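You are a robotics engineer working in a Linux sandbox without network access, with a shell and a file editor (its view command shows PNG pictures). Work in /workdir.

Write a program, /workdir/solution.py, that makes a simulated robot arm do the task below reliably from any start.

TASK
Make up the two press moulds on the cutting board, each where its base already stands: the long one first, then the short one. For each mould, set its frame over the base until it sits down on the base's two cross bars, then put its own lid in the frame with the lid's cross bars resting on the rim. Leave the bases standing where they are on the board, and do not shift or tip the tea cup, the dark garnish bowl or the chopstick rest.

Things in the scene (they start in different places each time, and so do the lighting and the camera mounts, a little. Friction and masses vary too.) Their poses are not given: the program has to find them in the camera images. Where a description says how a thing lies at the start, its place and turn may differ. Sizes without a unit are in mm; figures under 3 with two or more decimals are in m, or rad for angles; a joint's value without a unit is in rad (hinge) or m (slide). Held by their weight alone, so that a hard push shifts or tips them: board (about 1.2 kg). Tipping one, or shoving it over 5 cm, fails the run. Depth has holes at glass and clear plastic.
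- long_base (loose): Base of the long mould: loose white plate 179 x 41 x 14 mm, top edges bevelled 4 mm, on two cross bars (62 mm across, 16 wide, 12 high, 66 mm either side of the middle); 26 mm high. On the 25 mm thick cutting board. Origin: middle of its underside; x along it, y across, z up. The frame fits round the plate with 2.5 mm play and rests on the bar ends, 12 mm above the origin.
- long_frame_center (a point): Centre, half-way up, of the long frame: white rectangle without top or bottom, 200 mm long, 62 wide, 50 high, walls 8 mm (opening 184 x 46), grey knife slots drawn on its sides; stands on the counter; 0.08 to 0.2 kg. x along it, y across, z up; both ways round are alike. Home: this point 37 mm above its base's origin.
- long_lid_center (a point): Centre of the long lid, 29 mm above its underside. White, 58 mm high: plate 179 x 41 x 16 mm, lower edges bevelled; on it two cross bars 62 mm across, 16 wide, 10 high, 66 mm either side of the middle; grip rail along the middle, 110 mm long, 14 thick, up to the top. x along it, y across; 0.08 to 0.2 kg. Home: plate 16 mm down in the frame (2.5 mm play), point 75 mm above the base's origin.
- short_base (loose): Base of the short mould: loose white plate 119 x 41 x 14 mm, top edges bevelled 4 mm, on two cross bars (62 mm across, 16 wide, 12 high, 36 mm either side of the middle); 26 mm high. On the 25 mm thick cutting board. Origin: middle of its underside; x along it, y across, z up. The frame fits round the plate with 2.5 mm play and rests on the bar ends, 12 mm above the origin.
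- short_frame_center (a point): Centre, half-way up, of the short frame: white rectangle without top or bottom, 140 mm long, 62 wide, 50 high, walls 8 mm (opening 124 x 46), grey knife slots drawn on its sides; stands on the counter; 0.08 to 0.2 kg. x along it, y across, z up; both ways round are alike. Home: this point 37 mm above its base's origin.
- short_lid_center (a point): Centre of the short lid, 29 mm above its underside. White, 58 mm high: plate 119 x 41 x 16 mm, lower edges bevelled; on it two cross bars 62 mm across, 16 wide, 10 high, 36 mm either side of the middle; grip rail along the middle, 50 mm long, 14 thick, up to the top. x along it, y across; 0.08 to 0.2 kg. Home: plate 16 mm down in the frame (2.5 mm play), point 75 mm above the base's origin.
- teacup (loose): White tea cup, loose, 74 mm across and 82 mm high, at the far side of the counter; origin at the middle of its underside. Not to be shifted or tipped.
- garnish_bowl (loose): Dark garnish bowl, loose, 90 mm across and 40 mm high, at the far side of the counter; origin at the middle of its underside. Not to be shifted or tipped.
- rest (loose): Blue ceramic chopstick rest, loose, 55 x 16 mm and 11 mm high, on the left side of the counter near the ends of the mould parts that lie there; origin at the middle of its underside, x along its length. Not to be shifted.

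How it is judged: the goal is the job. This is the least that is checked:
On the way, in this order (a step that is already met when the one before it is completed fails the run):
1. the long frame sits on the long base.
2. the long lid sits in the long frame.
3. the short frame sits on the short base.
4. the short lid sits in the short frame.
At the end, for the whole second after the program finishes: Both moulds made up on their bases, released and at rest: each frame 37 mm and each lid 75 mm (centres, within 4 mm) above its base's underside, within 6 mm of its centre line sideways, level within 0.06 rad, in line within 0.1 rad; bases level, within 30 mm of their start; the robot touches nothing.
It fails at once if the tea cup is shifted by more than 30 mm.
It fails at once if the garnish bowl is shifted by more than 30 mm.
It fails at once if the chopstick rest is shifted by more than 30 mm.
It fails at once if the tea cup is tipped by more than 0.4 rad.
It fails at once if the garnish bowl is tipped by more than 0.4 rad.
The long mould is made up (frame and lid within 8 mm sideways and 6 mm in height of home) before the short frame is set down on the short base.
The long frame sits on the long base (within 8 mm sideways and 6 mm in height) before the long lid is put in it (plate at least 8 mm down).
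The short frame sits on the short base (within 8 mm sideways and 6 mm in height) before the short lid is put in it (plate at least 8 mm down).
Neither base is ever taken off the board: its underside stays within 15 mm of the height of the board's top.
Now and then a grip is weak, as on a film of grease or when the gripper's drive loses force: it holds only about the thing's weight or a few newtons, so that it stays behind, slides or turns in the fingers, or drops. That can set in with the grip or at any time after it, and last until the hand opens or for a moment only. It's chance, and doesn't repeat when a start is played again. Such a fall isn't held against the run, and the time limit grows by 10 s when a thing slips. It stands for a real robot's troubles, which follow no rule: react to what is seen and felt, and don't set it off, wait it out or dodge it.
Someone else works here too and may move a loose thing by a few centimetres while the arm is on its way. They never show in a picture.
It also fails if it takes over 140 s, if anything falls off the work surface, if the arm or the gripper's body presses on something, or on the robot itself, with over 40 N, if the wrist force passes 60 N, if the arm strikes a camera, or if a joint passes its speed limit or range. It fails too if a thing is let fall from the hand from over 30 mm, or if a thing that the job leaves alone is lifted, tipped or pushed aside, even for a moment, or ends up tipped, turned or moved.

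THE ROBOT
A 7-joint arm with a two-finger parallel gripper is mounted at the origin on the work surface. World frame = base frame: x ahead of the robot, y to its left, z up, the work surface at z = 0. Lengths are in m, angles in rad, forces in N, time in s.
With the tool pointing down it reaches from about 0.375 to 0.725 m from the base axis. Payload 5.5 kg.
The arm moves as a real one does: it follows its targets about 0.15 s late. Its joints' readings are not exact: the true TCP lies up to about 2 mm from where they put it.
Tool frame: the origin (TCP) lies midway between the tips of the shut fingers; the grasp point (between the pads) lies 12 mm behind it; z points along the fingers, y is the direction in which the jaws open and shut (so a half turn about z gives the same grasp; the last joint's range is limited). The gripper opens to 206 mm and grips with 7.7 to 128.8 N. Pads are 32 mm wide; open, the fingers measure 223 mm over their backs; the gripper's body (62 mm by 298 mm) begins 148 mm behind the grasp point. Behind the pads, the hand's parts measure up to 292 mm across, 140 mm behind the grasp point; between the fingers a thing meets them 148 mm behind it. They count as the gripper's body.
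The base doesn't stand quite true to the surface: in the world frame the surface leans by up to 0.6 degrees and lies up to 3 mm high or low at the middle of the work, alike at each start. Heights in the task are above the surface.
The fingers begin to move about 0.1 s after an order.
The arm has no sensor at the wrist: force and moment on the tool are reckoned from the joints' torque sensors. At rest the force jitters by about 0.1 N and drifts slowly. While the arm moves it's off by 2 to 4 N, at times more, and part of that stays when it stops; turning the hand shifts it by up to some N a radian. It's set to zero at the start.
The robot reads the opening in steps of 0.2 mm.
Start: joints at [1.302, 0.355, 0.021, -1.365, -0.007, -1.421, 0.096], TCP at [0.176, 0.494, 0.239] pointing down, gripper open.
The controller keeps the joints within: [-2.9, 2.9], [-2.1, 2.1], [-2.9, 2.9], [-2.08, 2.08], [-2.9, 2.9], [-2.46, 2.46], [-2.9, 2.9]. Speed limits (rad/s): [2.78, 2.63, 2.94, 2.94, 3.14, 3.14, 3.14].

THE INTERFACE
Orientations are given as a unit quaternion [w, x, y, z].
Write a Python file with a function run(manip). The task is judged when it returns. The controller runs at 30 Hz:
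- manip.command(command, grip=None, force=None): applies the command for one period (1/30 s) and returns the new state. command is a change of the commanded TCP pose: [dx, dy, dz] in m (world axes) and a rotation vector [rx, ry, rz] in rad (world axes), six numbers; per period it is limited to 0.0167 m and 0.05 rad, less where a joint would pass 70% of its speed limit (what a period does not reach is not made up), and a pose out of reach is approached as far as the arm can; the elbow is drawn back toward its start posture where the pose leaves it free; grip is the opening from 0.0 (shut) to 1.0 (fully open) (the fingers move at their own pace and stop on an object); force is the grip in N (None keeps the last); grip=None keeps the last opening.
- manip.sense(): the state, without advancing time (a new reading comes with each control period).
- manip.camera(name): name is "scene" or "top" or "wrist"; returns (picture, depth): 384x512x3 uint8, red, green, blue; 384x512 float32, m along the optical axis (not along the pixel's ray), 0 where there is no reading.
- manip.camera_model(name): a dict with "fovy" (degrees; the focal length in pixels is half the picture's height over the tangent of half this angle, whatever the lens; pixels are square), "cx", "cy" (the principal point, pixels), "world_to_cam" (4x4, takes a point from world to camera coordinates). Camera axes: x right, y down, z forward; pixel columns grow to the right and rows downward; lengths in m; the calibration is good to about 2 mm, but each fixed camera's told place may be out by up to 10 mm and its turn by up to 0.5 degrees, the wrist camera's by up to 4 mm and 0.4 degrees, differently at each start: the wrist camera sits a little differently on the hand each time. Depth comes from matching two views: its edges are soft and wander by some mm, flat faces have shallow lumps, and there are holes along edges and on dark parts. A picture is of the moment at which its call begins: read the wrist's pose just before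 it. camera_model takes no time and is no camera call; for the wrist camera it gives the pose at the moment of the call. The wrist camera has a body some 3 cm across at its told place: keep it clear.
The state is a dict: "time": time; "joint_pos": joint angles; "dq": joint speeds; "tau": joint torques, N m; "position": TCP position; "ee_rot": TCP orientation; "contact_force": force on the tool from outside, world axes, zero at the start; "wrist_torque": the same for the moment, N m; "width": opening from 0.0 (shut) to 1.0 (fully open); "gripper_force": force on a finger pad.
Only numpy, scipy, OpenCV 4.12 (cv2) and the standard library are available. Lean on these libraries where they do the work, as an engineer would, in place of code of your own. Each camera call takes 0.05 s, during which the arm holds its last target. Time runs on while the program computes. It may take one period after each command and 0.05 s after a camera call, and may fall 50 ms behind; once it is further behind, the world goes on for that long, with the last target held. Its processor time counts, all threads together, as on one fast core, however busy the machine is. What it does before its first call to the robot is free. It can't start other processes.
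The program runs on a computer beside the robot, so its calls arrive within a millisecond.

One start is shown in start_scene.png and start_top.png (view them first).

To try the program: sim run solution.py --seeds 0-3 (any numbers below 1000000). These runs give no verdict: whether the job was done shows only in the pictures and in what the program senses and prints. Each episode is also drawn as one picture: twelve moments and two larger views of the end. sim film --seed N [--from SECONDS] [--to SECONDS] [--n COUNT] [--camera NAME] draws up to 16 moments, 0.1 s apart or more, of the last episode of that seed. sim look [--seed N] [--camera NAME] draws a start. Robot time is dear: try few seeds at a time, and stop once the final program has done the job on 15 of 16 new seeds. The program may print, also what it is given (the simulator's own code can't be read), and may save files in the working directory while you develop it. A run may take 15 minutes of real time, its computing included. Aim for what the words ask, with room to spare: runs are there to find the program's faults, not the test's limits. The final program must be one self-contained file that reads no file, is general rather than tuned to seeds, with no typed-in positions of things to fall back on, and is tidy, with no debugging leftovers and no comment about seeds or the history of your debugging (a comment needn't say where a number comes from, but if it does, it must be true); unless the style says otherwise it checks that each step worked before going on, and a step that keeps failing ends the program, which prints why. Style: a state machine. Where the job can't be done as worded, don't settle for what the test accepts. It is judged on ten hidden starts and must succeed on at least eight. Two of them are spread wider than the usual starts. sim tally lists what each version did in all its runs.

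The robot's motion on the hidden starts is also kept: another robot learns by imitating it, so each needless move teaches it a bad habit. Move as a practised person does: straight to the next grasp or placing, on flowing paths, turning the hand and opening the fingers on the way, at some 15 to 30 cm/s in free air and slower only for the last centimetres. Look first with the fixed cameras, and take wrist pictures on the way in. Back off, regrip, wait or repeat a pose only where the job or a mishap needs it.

View /workdir/start_scene.png

View /workdir/start_top.png

```bash
cd /workdir; ls -la; sim --help; sim run --help; sim look --help; sim film --help; nproc; python3 -c "import matplotlib; print(matplotlib.__version__)"
```

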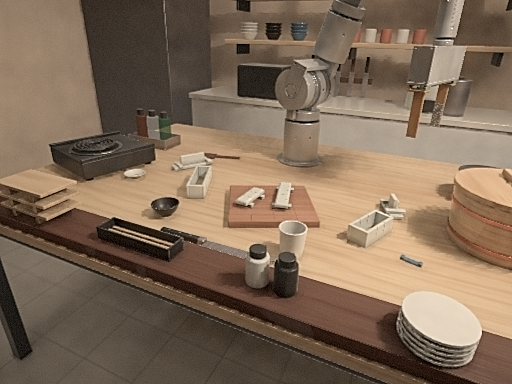

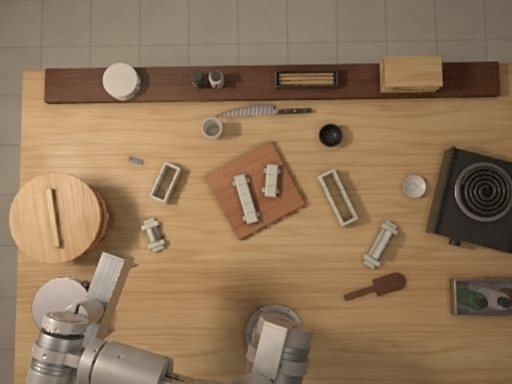

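```text
total 576
drwxr-xr-x  3 agent agent   4096 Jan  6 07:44 .
drwxr-xr-x 23 root  root    4096 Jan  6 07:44 ..
drwxr-xr-x  2 agent agent   4096 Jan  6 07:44 pics
-rw-r--r--  1 agent agent 307326 Jan  1  1970 start_scene.png
-rw-r--r--  1 agent agent 264794 Jan  1  1970 start_top.png
usage: sim [-h] {run,look,film,tally} ...

positional arguments:
  {run,look,film,tally}

options:
  -h, --help            show this help message and exit
usage: sim run [-h] [--seeds SEEDS] [--film] program

positional arguments:
  program

options:
  -h, --help     show this help message and exit
  --seeds SEEDS
  --film
usage: sim look [-h] [--seed SEED] [--camera CAMERA]

options:
  -h, --help       show this help message and exit
  --seed SEED
  --camera CAMERA
usage: sim film [-h] [--seed SEED] [--from START] [--to STOP] [--n N]
                [--camera CAMERA]

options:
  -h, --help       show this help message and exit
  --seed SEED
  --from START
  --to STOP
  --n N
  --camera CAMERA
4
Traceback (most recent call last):
  File "<string>", line 1, in <module>
    import matplotlib; print(matplotlib.__version__)
    ^^^^^^^^^^^^^^^^^
ModuleNotFoundError: No module named 'matplotlib'
```

```bash
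cd /workdir; mkdir -p data; cat > cap.py <<'E'
import numpy as np, pickle, time, os
def run(m):
    s=m.sense(); out={'s':s}
    for c in ('top','scene','wrist'):
        out[c]=(m.camera_model(c),)+tuple(m.camera(c))
    out['top2']=m.camera('top')
    n=len(os.listdir('data'))
    pickle.dump(out,open('data/cap%d.pkl'%n,'wb'))
    print(n)
    if n==0:
        print(s)
        for c in ('top','scene','wrist'): print(out[c][0])
E
sim run cap.py --seeds 0-0; ls data pics; python3 -c "import cv2,scipy,sys;print(cv2.__version__,scipy.__version__,sys.version)"
```

```bash
cd /workdir; for s in 1 2 3 4 5 6; do sim look --seed $s --camera top; done; ls pics; sim tally
```

```text
seed 0: ran (1.5 s)
  peaks (forces smoothed over 0.04 s; joint_speed as a share of its limit): {'wrist_N': 0.1, 'joint_speed': 0.0}
  printed:
    0
    {'time': 0.0, 'joint_pos': array([ 1.30247282,  0.35516304,  0.02129315, -1.36591708, -0.00733482,
           -1.42155369,  0.09553904]), 'dq': array([-1.17714117e-03, -5.19358525e-04, -9.18183840e-04, -1.81709016e-04,
            5.22025957e-04,  1.90173482e-03,  2.07806375e-05]), 'tau': array([ 5.80595951e-01, -6.39221947e+01, -3.33464465e+00,  3.78310737e+01,
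           -2.06989961e+00, -3.65010642e-03,  9.48630970e-03]), 'position': array([0.17627035, 0.49410831, 0.23811053]), 'ee_rot': array([ 2.56127935e-04,  8.17351031e-01,  5.76139787e-01, -4.14791769e-04]), 'contact_force': array([0., 0., 0.]), 'wrist_torque': array([-0.00159075, -0.00102896, -0.00239274]), 'gripper_force': 0.0, 'width': 0.9999854085603113}
    {'fovy': 41.79060343173987, 'cx': 259.69237924901495, 'cy': 182.82429472233386, 'world_to_cam': array([[-1.01975624e-02, -9.99947986e-01, -1.88902363e-04,
             3.05595981e-02],
           [-9.96178042e-01,  1.01755045e-02, -8.67511849e-02,
             5.40634447e-01],
           [ 8.67485947e-02, -6.96470231e-04, -9.96229992e-01,
             1.81641050e+00],
           [ 0.00000000e+00,  0.00000000e+00,  0.00000000e+00,
             1.00000000e+00]])}
    {'fovy': 59.69639353989144, 'cx': 256.18427371643054, 'cy': 186.28501452091314, 'world_to_cam': array([[-0.40052709,  0.91625052,  0.00793963,  0.17258056],
           [ 0.41614352,  0.18961794, -0.8893085 , -0.18618267],
           [-0.81633487, -0.35288812, -0.45723884,  1.57720788],
           [ 0.        ,  0.        ,  0.        ,  1.        ]])}
    {'fovy': 71.57123650358754, 'cx': 255.56566136084834, 'cy': 196.3500398258904, 'world_to_cam': array([[ 9.42114127e-01, -3.35292107e-01, -4.17253262e-04,
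            -2.40811017e-02],
           [-3.28647168e-01, -9.23688073e-01,  1.96955279e-01,
             4.87999536e-01],
           [-6.64229624e-02, -1.85417222e-01, -9.80412385e-01,
             6.00944628e-01],
           [ 0.00000000e+00,  0.00000000e+00,  0.00000000e+00,
             1.00000000e+00]])}
1 run
data:
cap0.pkl

pics:
4.12.0 1.16.1 3.13.15 (main, Aug  5 2026, 12:25:43) [GCC 15.3.0]
```

```text
picture: /workdir/pics/look_1.png
picture: /workdir/pics/look_2.png
picture: /workdir/pics/look_3.png
picture: /workdir/pics/look_4.png
picture: /workdir/pics/look_5.png
picture: /workdir/pics/look_6.png
look_1.png
look_2.png
look_3.png
look_4.png
look_5.png
look_6.png
version 1, cap.py: 1 runs, on seeds 0; peak wrist force 0 N, highest fall 0 mm, largest shift of a thing to be left alone 0 mm
The program as it stands hasn't run.
```

```bash
cd /workdir; sim run cap.py --seeds 1-7 | grep -c ran; cat > v.py <<'E'
import cv2,numpy as np,pickle
ims=[]
for i in range(8):
    d=pickle.load(open(f'data/cap{i}.pkl','rb'))
    ims.append(cv2.resize(d['top'][1][80:330,80:450,::-1],None,fx=2,fy=2,interpolation=cv2.INTER_CUBIC))
cv2.imwrite('pics/a.png',np.vstack([np.hstack(ims[i:i+2]) for i in range(0,8,2)]))
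d=pickle.load(open(f'data/cap0.pkl','rb'))
rows=[]
for c in ('top','scene','wrist'):
    m,im,dep=d[c]
    f=192/np.tan(np.radians(m['fovy'])/2)
    v,u=np.mgrid[:384,:512]
    P=np.stack([(u-m['cx'])/f*dep,(v-m['cy'])/f*dep,dep,np.ones_like(dep)],-1)@np.linalg.inv(m['world_to_cam']).T
    h=cv2.applyColorMap(np.clip((P[...,2]+.01)/.1*255,0,255).astype(np.uint8),cv2.COLORMAP_TURBO);h[dep==0]=0
    rows.append(np.hstack([im[...,::-1],h]))
cv2.imwrite('pics/b.png',cv2.resize(np.vstack(rows),None,fx=1.7,fy=1.7,interpolation=cv2.INTER_NEAREST))
E
python3 v.py
```

View /workdir/pics/a.png

View /workdir/pics/b.png

```text
7
```

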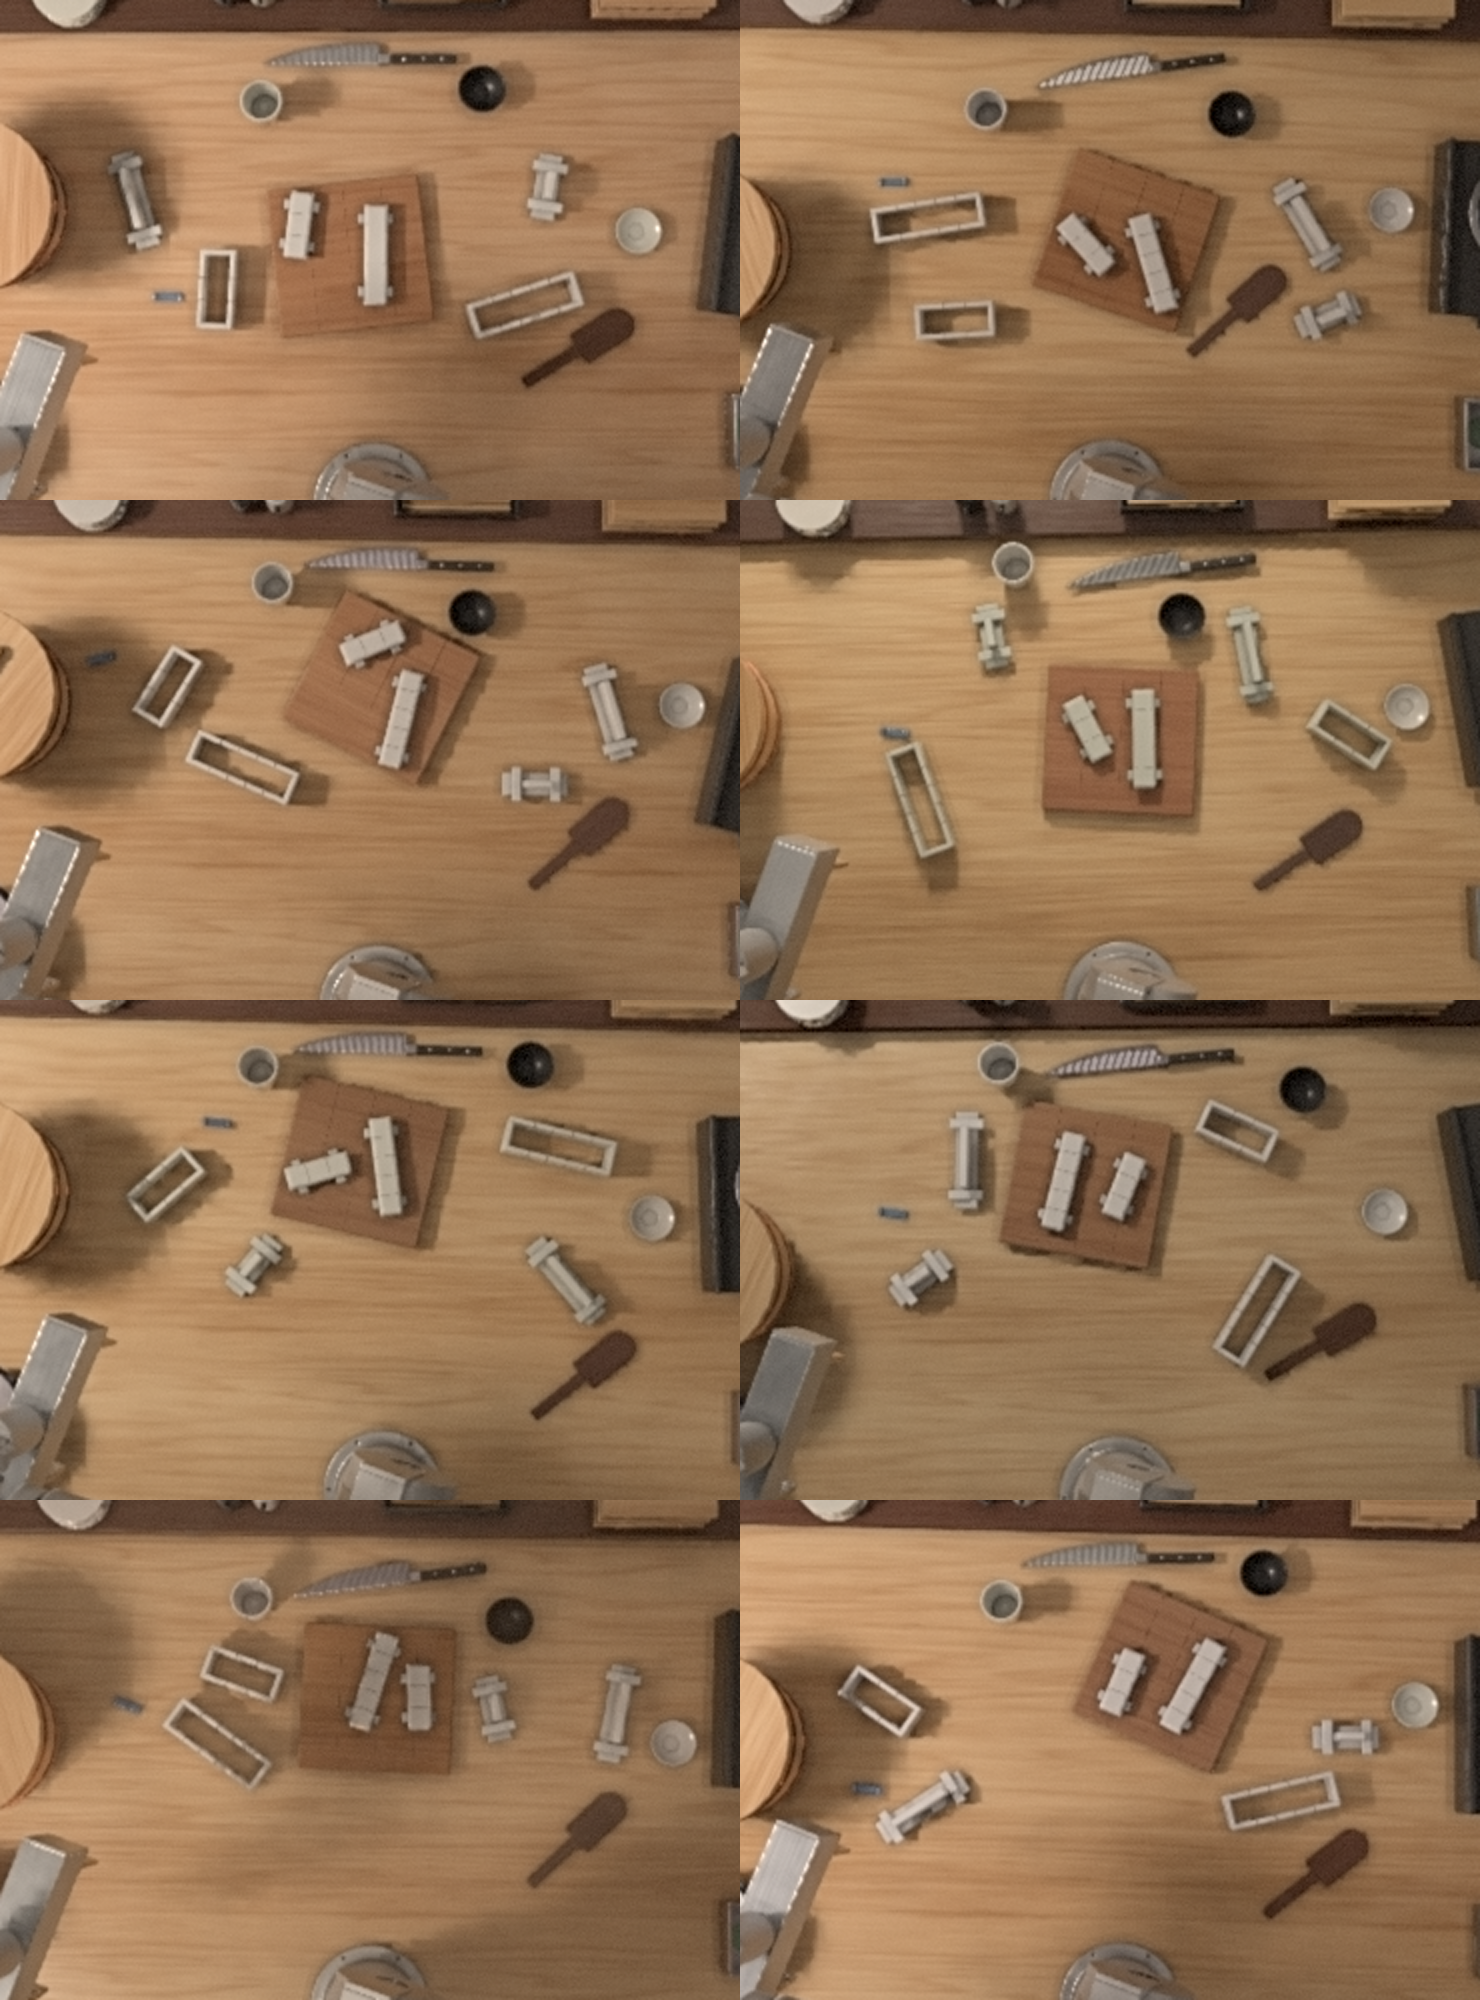

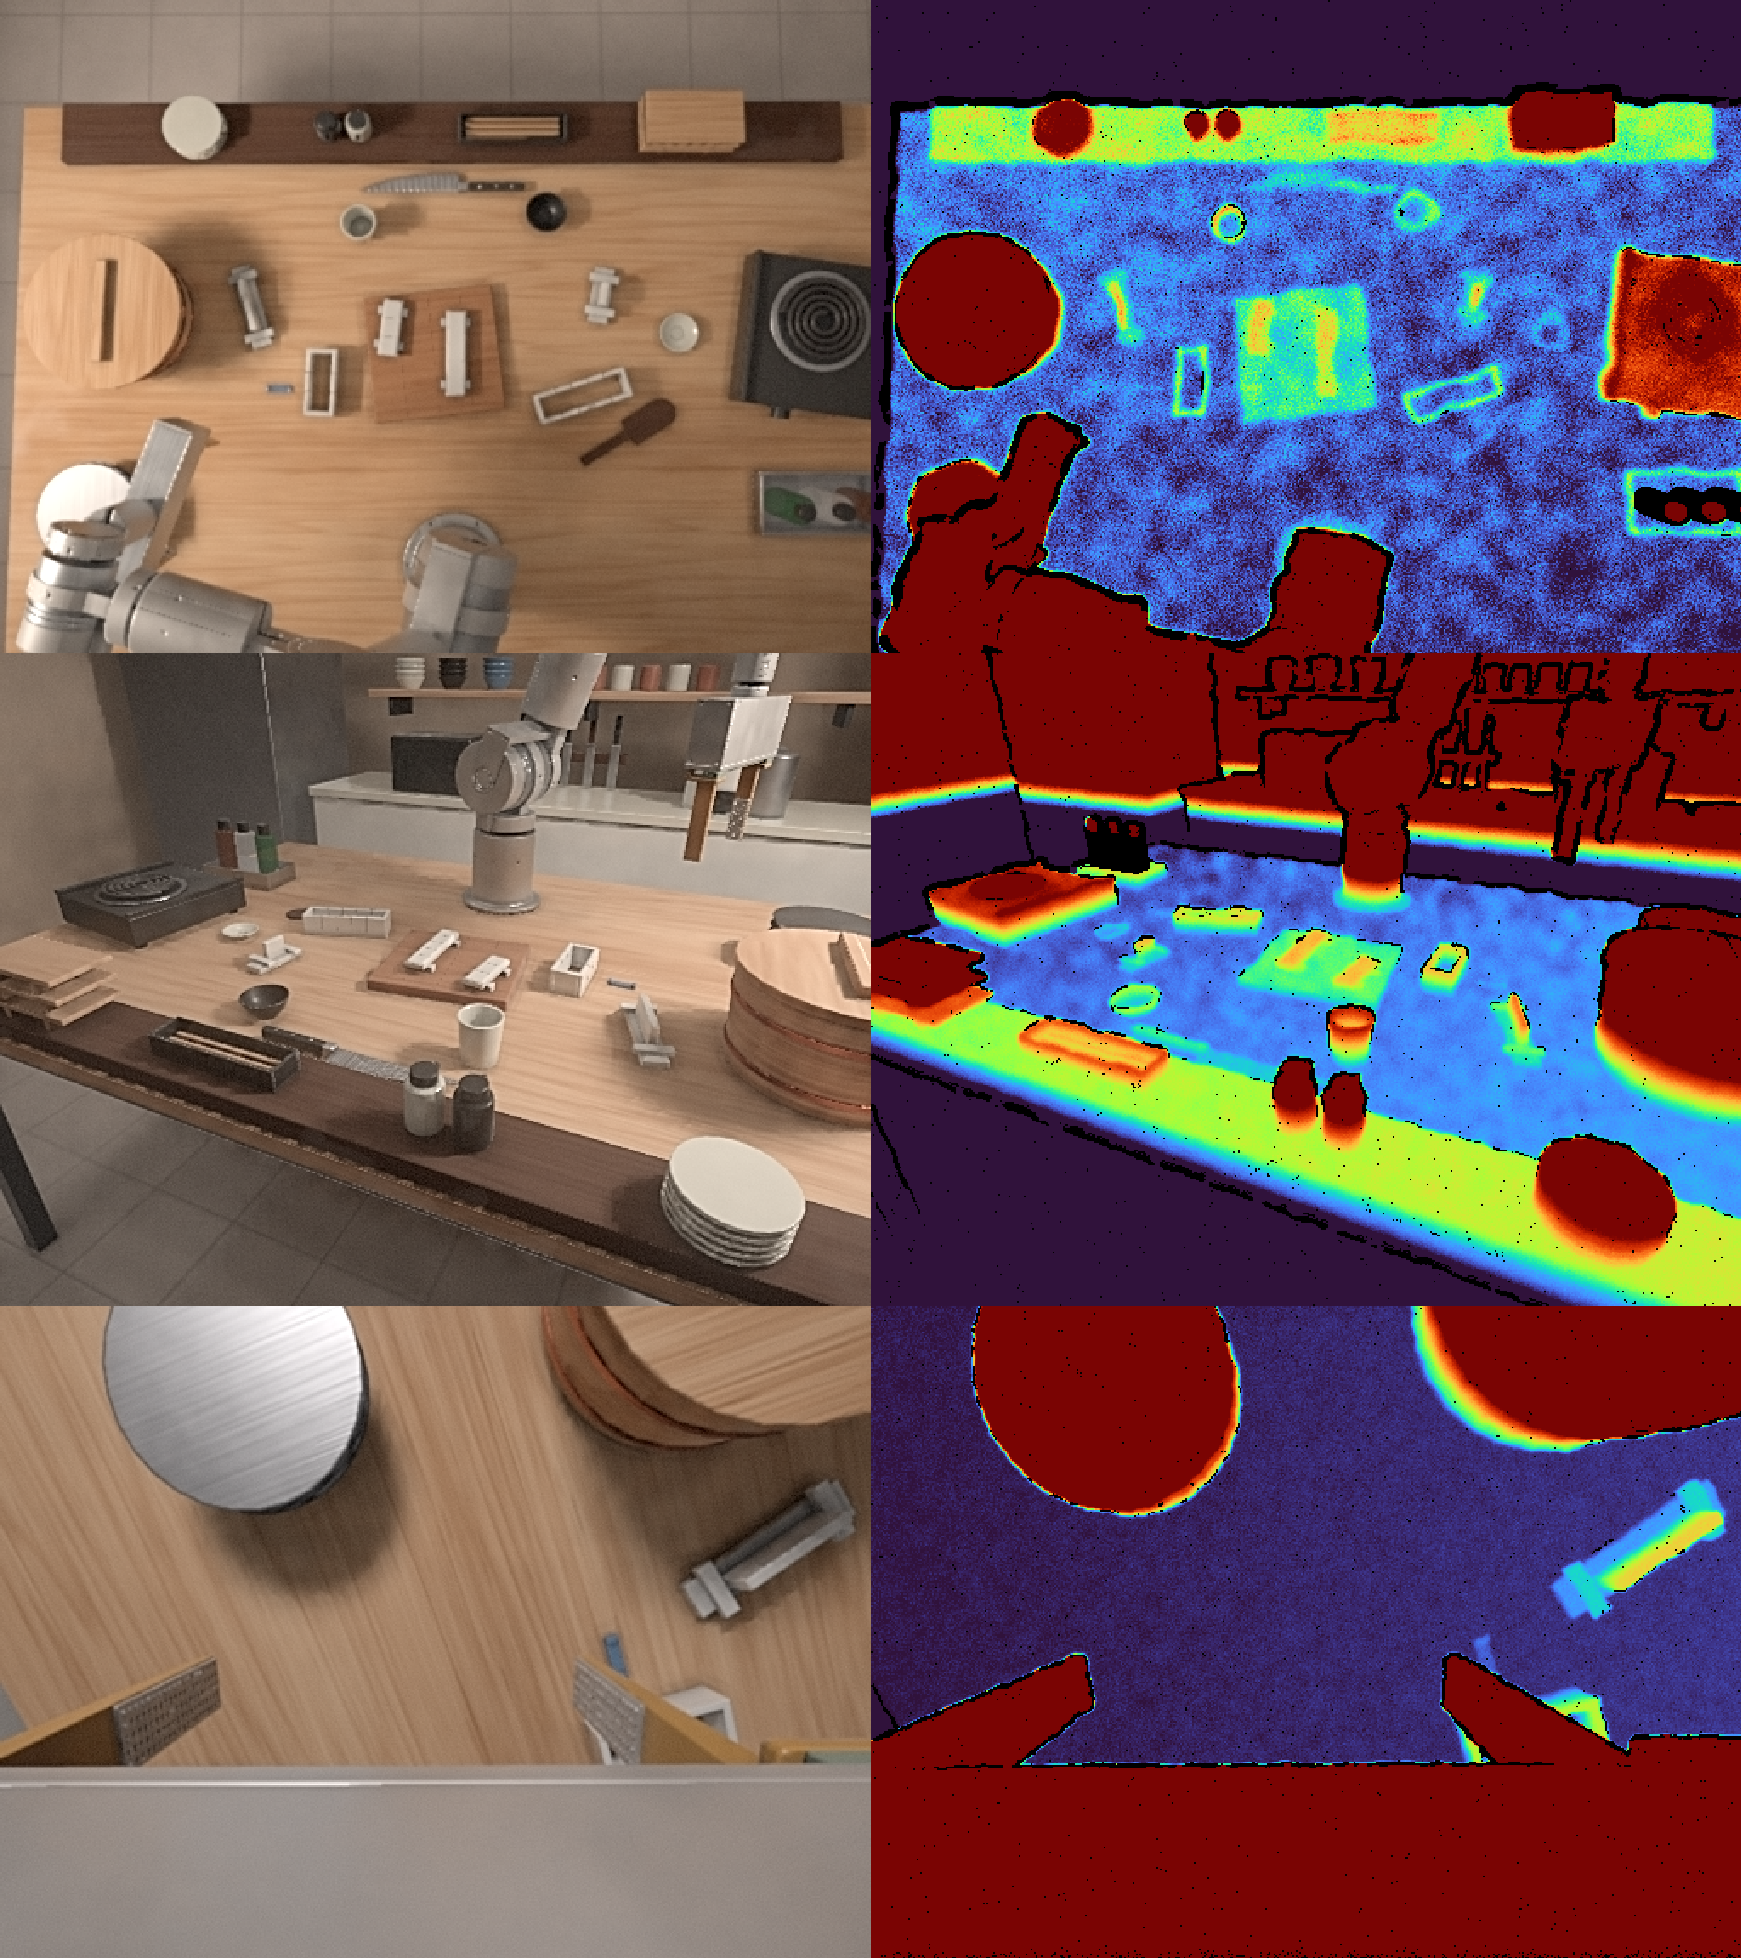

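```bash
cd /workdir; cat > v.py <<'E'
import cv2,numpy as np,pickle
from scipy.spatial.transform import Rotation as R
np.set_printoptions(precision=4,suppress=True)
ims=[]
def cloud(m,dep):
    f=192/np.tan(np.radians(m['fovy'])/2)
    v,u=np.mgrid[:384,:512]
    return (np.stack([(u-m['cx'])/f*dep,(v-m['cy'])/f*dep,dep,np.ones_like(dep)],-1)@np.linalg.inv(m['world_to_cam']).T)[...,:3]
for i in range(8):
    d=pickle.load(open(f'data/cap{i}.pkl','rb'))
    s=d['s'];T=np.eye(4);T[:3,:3]=R.from_quat(s['ee_rot'],scalar_first=True).as_matrix();T[:3,3]=s['position']
    C=np.linalg.inv(T)@np.linalg.inv(d['wrist'][0]['world_to_cam'])
    print(i,s['position'],C[:3,3],R.from_matrix(C[:3,:3]).as_euler('xyz',degrees=True),d['wrist'][0]['fovy'])
    m,im,dep=d['top'];P=cloud(m,dep)
    ok=(dep>0)&(P[...,0]>.3)&(P[...,0]<.8)&(P[...,1]>.55)&(P[...,1]<1)&(P[...,2]>.08)&(P[...,2]<.3)
    print('   tub',np.percentile(P[ok][:,2],[50,90,98]),np.percentile(P[ok][:,1],1), 'cam',np.linalg.inv(m['world_to_cam'])[:3,3])
    im=im.astype(np.float32)
    c=(im[...,0]-im[...,2])/(im.sum(-1)+1)
    ims.append(cv2.resize(cv2.applyColorMap(np.clip(c[80:330,80:450]*800,0,255).astype(np.uint8),cv2.COLORMAP_TURBO),None,fx=2,fy=2,interpolation=0))
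    Pw=cloud(d['wrist'][0],d['wrist'][2]);Pt=(Pw-T[:3,3])@T[:3,:3]
    for sg in (-1,1):
        k=(d['wrist'][2]>0)&(Pt[...,2]<.005)&(Pt[...,2]>-.05)&(sg*Pt[...,1]>.08)&(sg*Pt[...,1]<.13)&(abs(Pt[...,0])<.04)
        print('   fing',np.percentile(Pt[k],[2,50,98],axis=0).T.ravel())
cv2.imwrite('pics/a.png',np.vstack([np.hstack(ims[i:i+2]) for i in range(0,8,2)]))
E
python3 v.py
```

View /workdir/pics/a.png

```text
0 [0.1763 0.4941 0.2381] [ 0.072   0.0238 -0.255 ] [-11.3032  -0.0205  89.9493] 71.57123650358754
   tub [0.1782 0.1872 0.1984] 0.5542007500617021 cam [0.3813 0.0263 1.8565]
   fing [-0.0205 -0.0011  0.0116 -0.1161 -0.1024 -0.1012 -0.0493 -0.0304 -0.0029]
   fing [-0.0199  0.0013  0.0125  0.1037  0.1047  0.1159 -0.0493 -0.0311  0.0008]
1 [0.1763 0.4941 0.2381] [ 0.0719  0.0238 -0.255 ] [-11.3068  -0.0216  89.9537] 71.57123650358754
   tub [0.1837 0.1934 0.2048] 0.5830928041839043 cam [0.3735 0.0534 1.8841]
   fing [-0.0197 -0.0016  0.0115 -0.114  -0.1023 -0.1011 -0.0495 -0.0297 -0.0014]
   fing [-0.025  -0.0005  0.0114  0.1038  0.1048  0.1176 -0.0493 -0.0299 -0.0027]
2 [0.1763 0.4941 0.2381] [ 0.0719  0.0238 -0.255 ] [-11.3056  -0.02    89.9541] 71.57123650358754
   tub [0.168  0.1771 0.1881] 0.5758265018522125 cam [0.3606 0.0247 1.8758]
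   fing [-0.0163  0.002   0.0147 -0.1143 -0.1029 -0.1017 -0.0492 -0.0288 -0.0002]
   fing [-0.0164  0.0054  0.0163  0.1027  0.1038  0.1184 -0.0491 -0.0296 -0.0004]
3 [0.1763 0.4941 0.2381] [ 0.072   0.0238 -0.255 ] [-11.3043  -0.0206  89.9516] 71.57123650358754
   tub [0.1729 0.1814 0.1908] 0.6329154623321447 cam [0.3587 0.0384 1.8742]
   fing [-0.0202 -0.0006  0.0128 -0.1176 -0.1052 -0.104  -0.0494 -0.0304 -0.0029]
   fing [-0.0207  0.0027  0.0136  0.0996  0.1007  0.1138 -0.0494 -0.0316 -0.0014]
4 [0.1763 0.4941 0.2381] [ 0.072   0.0238 -0.255 ] [-11.3047  -0.0189  89.95  ] 71.57123650358754
   tub [0.1733 0.1831 0.1931] 0.5797101915187302 cam [0.3861 0.0369 1.8842]
   fing [-0.0178  0.001   0.0144 -0.1176 -0.1031 -0.1018 -0.0493 -0.0296 -0.003 ]
   fing [-0.0185  0.0026  0.0146  0.103   0.104   0.1162 -0.0493 -0.0303 -0.0011]
5 [0.1763 0.4941 0.2381] [ 0.072   0.0238 -0.255 ] [-11.302   -0.0203  89.9545] 71.57123650358754
   tub [0.1663 0.1752 0.1859] 0.5823055826234552 cam [0.3708 0.0489 1.8648]
   fing [-0.0153  0.0049  0.0184 -0.1139 -0.1014 -0.1001 -0.0493 -0.0289 -0.0013]
   fing [-0.0149  0.0055  0.0176  0.1032  0.1044  0.1169 -0.0492 -0.0297 -0.0008]
6 [0.1763 0.4941 0.2381] [ 0.072   0.0238 -0.255 ] [-11.3076  -0.0223  89.9501] 71.57123650358754
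   tub [0.1677 0.177  0.1892] 0.5633846447324562 cam [0.3962 0.0239 1.8702]
   fing [-0.0225  0.0004  0.0134 -0.1163 -0.1021 -0.1006 -0.0493 -0.0301 -0.0018]
   fing [-0.0242  0.0032  0.0146  0.104   0.1051  0.1175 -0.0494 -0.0312 -0.0015]
7 [0.1763 0.4941 0.2381] [ 0.072   0.0238 -0.255 ] [-11.3004  -0.0208  89.9501] 71.57123650358754
   tub [0.1667 0.1757 0.1851] 0.5771742755280876 cam [0.3546 0.0269 1.8592]
   fing [-0.0196  0.0001  0.0134 -0.117  -0.104  -0.1022 -0.0495 -0.0299 -0.0024]
   fing [-0.0214  0.0034  0.015   0.1019  0.103   0.1189 -0.0491 -0.0302 -0.0028]
```

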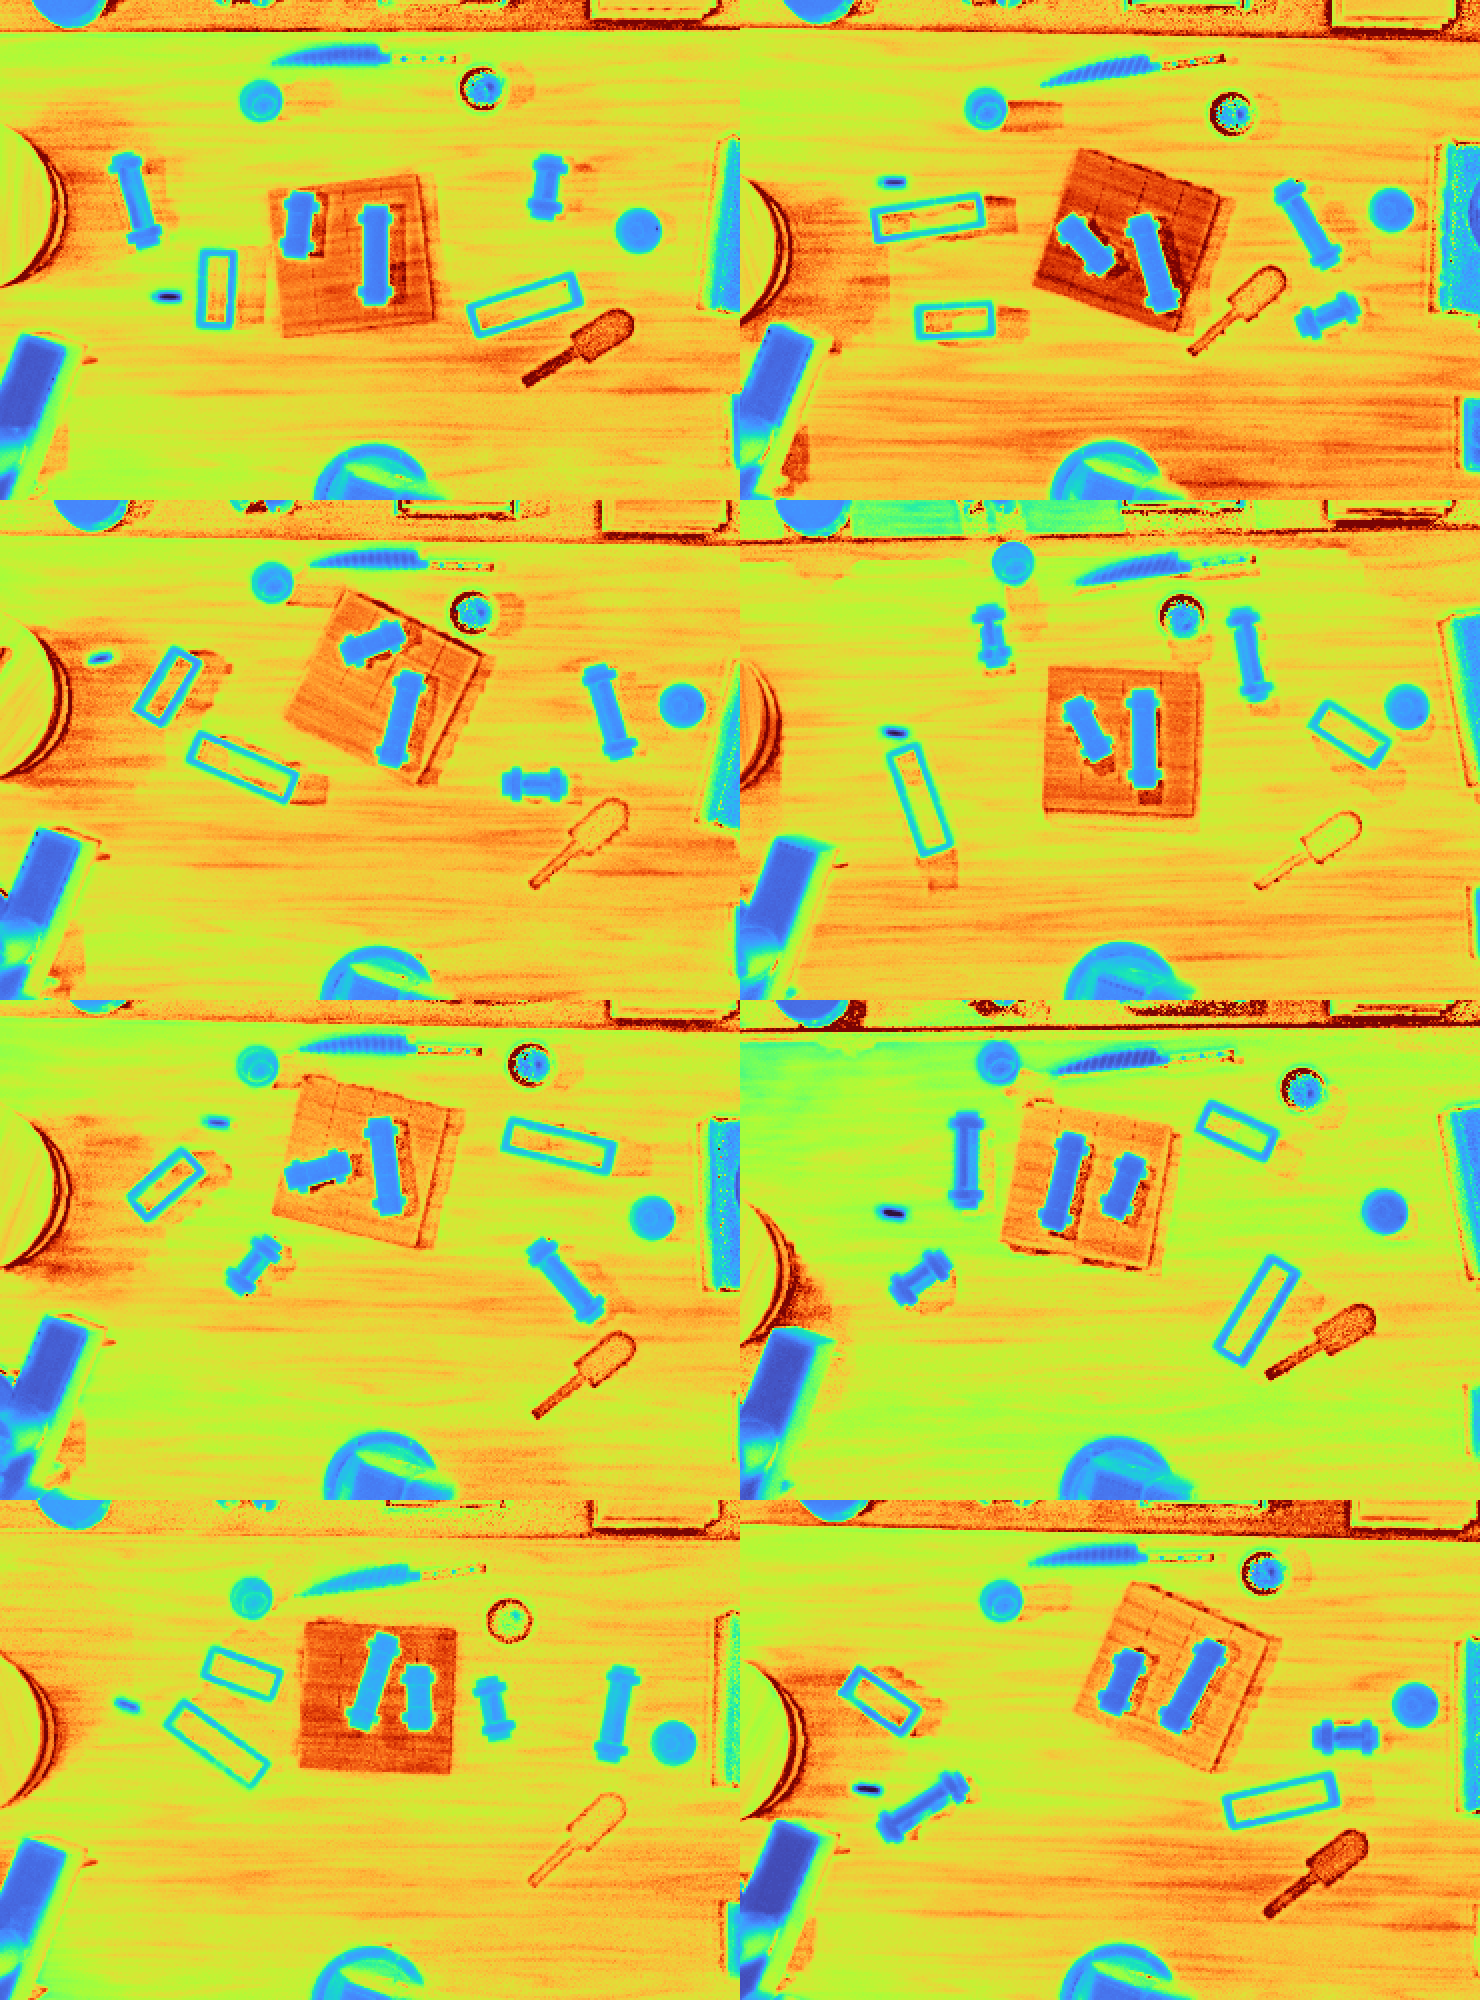

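```bash
cd /workdir; cat > det.py <<'E'
import cv2,numpy as np,pickle,time
def whiteness(im):
    f=im.astype(np.float32); c=(f[...,0]-f[...,2])/(f.sum(-1)+1)
    return c
def detect(m,im,dep):
    f=192/np.tan(np.radians(m['fovy'])/2);W=m['world_to_cam']
    cell=.004;xs=np.arange(.1,.9,cell);ys=np.arange(-.8,.8,cell)
    X,Y=np.meshgrid(xs,ys,indexing='ij')
    P=np.stack([X,Y,np.full_like(X,.035)],-1)@W[:3,:3].T+W[:3,3]
    u=(P[...,0]/P[...,2]*f+m['cx']).astype(np.float32);v=(P[...,1]/P[...,2]*f+m['cy']).astype(np.float32)
    c=cv2.remap(whiteness(im),u,v,cv2.INTER_LINEAR)
    d=cv2.remap(dep,u,v,cv2.INTER_NEAREST);cam=np.linalg.inv(W)[:3,3]
    h=np.where(d>0,cam[2]+(0.035-cam[2])*d/P[...,2],0).astype(np.float32)
    wood=np.median(c);w=np.clip((wood-c-.02)/.10,0,1).astype(np.float32)
    w[cv2.dilate((h>.12).astype(np.uint8),np.ones((5,5)))>0]=0
    out={}
    g=(np.arange(61)-30)*cell;A,B=np.meshgrid(g,g,indexing='ij')
    for size,L in (('long',.2),('short',.14)):
      for kind in ('frame','bar'):
        sc=[];ts=[]
        angs=np.arange(0,np.pi,np.pi/36)
        for a in angs:
            x=abs(A*np.cos(a)+B*np.sin(a));y=abs(-A*np.sin(a)+B*np.cos(a))
            if kind=='frame': s=abs(np.maximum(x-L/2,y-.031)+.004)-.005
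            else: s=np.minimum(np.maximum(x-L/2+.0105,y-.0205),np.maximum(abs(x-L/2+.034)-.008,y-.031))-.002
            t=np.clip(.5-s/.008,0,1);k=(np.maximum(x-L/2,y-.031)<.014)
            t=(t-t[k].mean())*k;t/=(t*t).sum();ts.append(k)
            sc.append(cv2.filter2D(w,-1,t.astype(np.float32)))
        sc=np.array(sc)
        for n in range(1 if kind=='frame' else 2):
            a,i,j=np.unravel_index(sc.argmax(),sc.shape)
            hh=np.median(h[i-30:i+31,j-30:j+31][ts[a]&(w[i-30:i+31,j-30:j+31]<.2)])
            name=size+'_'+('frame' if kind=='frame' else 'base' if hh>.017 else 'lid')
            out[name]=(xs[i],ys[j],angs[a],float(sc[a,i,j]),float(hh))
            sc[:,i-12:i+13,j-12:j+13]=0;w[i-30:i+31,j-30:j+31][ts[a]]=0
    return out
if __name__=='__main__':
  np.set_printoptions(precision=3,suppress=True)
  for i in range(8):
    d=pickle.load(open(f'data/cap{i}.pkl','rb'));t=time.time();o=detect(*d['top']);print(i,time.time()-t)
    for k,v in o.items(): print('  ',k,np.array(v),round(np.hypot(*v[:2]),3))
    m,im,dep=d['wrist'];f=192/np.tan(np.radians(m['fovy'])/2)
    v,u=np.mgrid[:384,:512]
    P=(np.stack([(u-m['cx'])/f*dep,(v-m['cy'])/f*dep,dep,np.ones_like(dep)],-1)@np.linalg.inv(m['world_to_cam']).T)[...,:3]
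    z=P[:180][dep[:180]>0][:,2];hh,e=np.histogram(z,np.arange(-.02,.3,.002));print([(round(e[k]+.001,3),hh[k]) for k in np.nonzero(hh>500)[0]].__repr__().replace('np.float64','').replace('np.int64',''))
E
python3 det.py
```

```text
0 1.0589220523834229
   long_frame [ 0.36  -0.268  1.833  0.905  0.005] 0.449
   long_base [0.452 0.    0.    0.961 0.026] 0.452
   long_lid [0.556 0.432 0.262 0.921 0.005] 0.704
   short_frame [0.392 0.288 3.054 0.977 0.003] 0.486
   short_base [0.508 0.136 2.967 0.965 0.024] 0.526
   short_lid [ 0.572 -0.316  2.967  0.957  0.005] 0.653
[((-0.011), (2193)), ((-0.009), (18313)), ((-0.007), (27184)), ((-0.005), (9193)), ((-0.003), (647)), ((0.095), (5884)), ((0.097), (8757)), ((0.169), (4736)), ((0.171), (3844))]
1 1.0407986640930176
   long_frame [0.524 0.344 1.745 0.983 0.011] 0.627
   long_base [ 0.444 -0.072  0.262  0.969  0.034] 0.45
   long_lid [ 0.52  -0.356  0.524  0.957  0.007] 0.63
   short_frame [0.336 0.288 1.658 0.965 0.008] 0.443
   short_base [0.476 0.052 0.785 0.963 0.033] 0.479
   short_lid [ 0.352 -0.392  2.007  0.94   0.004] 0.527
[((-0.017), (1525)), ((-0.015), (9067)), ((-0.013), (8147)), ((-0.011), (8929)), ((-0.009), (10718)), ((-0.007), (8674)), ((-0.005), (8455)), ((-0.003), (2793)), ((0.091), (3630)), ((0.093), (9311)), ((0.095), (1899)), ((0.167), (2686)), ((0.169), (7018)), ((0.171), (1773))]
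2 0.9541757106781006
   long_frame [ 0.424  0.26   1.134  0.9   -0.004] 0.497
   long_lid [ 0.512 -0.028  2.88   0.958  0.016] 0.513
   short_frame [ 0.572  0.4    2.618  1.061 -0.002] 0.698
   short_base [0.652 0.024 2.007 0.969 0.019] 0.652
   short_lid [ 0.396 -0.276  1.571  0.952 -0.008] 0.483
[((-0.015), (6625)), ((-0.013), (12183)), ((-0.011), (16288)), ((-0.009), (17571)), ((-0.007), (9000)), ((-0.005), (1329)), ((0.091), (6781)), ((0.093), (7328)), ((0.167), (2830)), ((0.169), (821))]
3 1.0078091621398926
   long_frame [ 0.368  0.38   0.349  0.891 -0.003] 0.529
   long_lid [ 0.62  -0.228  0.175  0.881 -0.009] 0.661
   short_frame [ 0.472 -0.408  0.96   0.933 -0.005] 0.624
   short_base [0.488 0.072 0.436 0.934 0.019] 0.493
   short_lid [ 0.668  0.248  0.175  0.886 -0.003] 0.713
[((-0.009), (6592)), ((-0.007), (12606)), ((-0.005), (18071)), ((-0.003), (19171)), ((-0.001), (11001)), ((0.001), (1098)), ((0.095), (985)), ((0.097), (9757)), ((0.099), (4323))]
4 0.9021244049072266
   long_frame [ 0.64  -0.32   1.309  0.827  0.009] 0.716
   long_base [0.592 0.    0.175 0.947 0.031] 0.592
   long_lid [ 0.388 -0.336  0.698  0.878  0.001] 0.513
   short_frame [0.552 0.404 2.356 0.981 0.   ] 0.684
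   short_base [0.584 0.124 1.833 0.948 0.026] 0.597
   short_lid [ 0.408  0.236  2.443  0.873 -0.004] 0.471
[((-0.011), (1236)), ((-0.009), (11215)), ((-0.007), (18571)), ((-0.005), (21553)), ((-0.003), (9437)), ((-0.001), (902)), ((0.045), (507)), ((0.095), (2508)), ((0.097), (10528)), ((0.099), (1926)), ((0.171), (2584)), ((0.173), (870))]
5 1.068422555923462
   long_frame [ 0.332 -0.252  2.531  0.975 -0.01 ] 0.417
   long_base [0.572 0.096 2.88  0.954 0.017] 0.58
   long_lid [ 0.616  0.272  0.     0.903 -0.009] 0.673
   short_frame [ 0.66  -0.228  1.134  0.926 -0.006] 0.698
   short_base [ 0.564 -0.016  2.705  0.936  0.017] 0.564
   short_lid [ 0.404  0.356  2.182  0.912 -0.011] 0.538
[((-0.013), (1532)), ((-0.011), (10086)), ((-0.009), (10607)), ((-0.007), (11930)), ((-0.005), (12044)), ((-0.003), (11428)), ((-0.001), (2627)), ((0.093), (1384)), ((0.095), (9254)), ((0.097), (3653)), ((0.167), (631)), ((0.169), (6590)), ((0.171), (4935))]
6 1.1125013828277588
   long_frame [ 0.468  0.276  0.96   0.864 -0.002] 0.543
   long_lid [ 0.536 -0.452  2.967  0.905 -0.001] 0.701
   long_base [ 0.588 -0.008  2.88   0.894  0.022] 0.588
   short_frame [ 0.6    0.236  1.222  0.923 -0.002] 0.645
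   short_base [ 0.56  -0.092  0.     0.908  0.022] 0.568
   short_lid [ 0.54  -0.228  0.262  0.889 -0.003] 0.586
[((-0.011), (1285)), ((-0.009), (10672)), ((-0.007), (14776)), ((-0.005), (17941)), ((-0.003), (12970)), ((-0.001), (3111)), ((0.095), (1440)), ((0.097), (10193)), ((0.099), (3348)), ((0.171), (4360)), ((0.173), (4787))]
7 0.9604244232177734
   long_frame [ 0.376 -0.284  1.833  1.018 -0.005] 0.471
   long_base [ 0.58  -0.12   2.705  0.997  0.02 ] 0.592
   long_lid [ 0.344  0.364  2.182  0.94  -0.009] 0.501
   short_frame [ 0.536  0.448  0.96   1.046 -0.005] 0.699
   short_base [0.584 0.008 2.793 0.998 0.021] 0.584
   short_lid [ 0.496 -0.4    1.571  0.959 -0.007] 0.637
[((-0.013), (4723)), ((-0.011), (9711)), ((-0.009), (9236)), ((-0.007), (12113)), ((-0.005), (9681)), ((-0.003), (7381)), ((-0.001), (2613)), ((0.045), (503)), ((0.047), (548)), ((0.093), (2770)), ((0.095), (9697)), ((0.097), (2339)), ((0.169), (3499)), ((0.171), (6679)), ((0.173), (766))]
```

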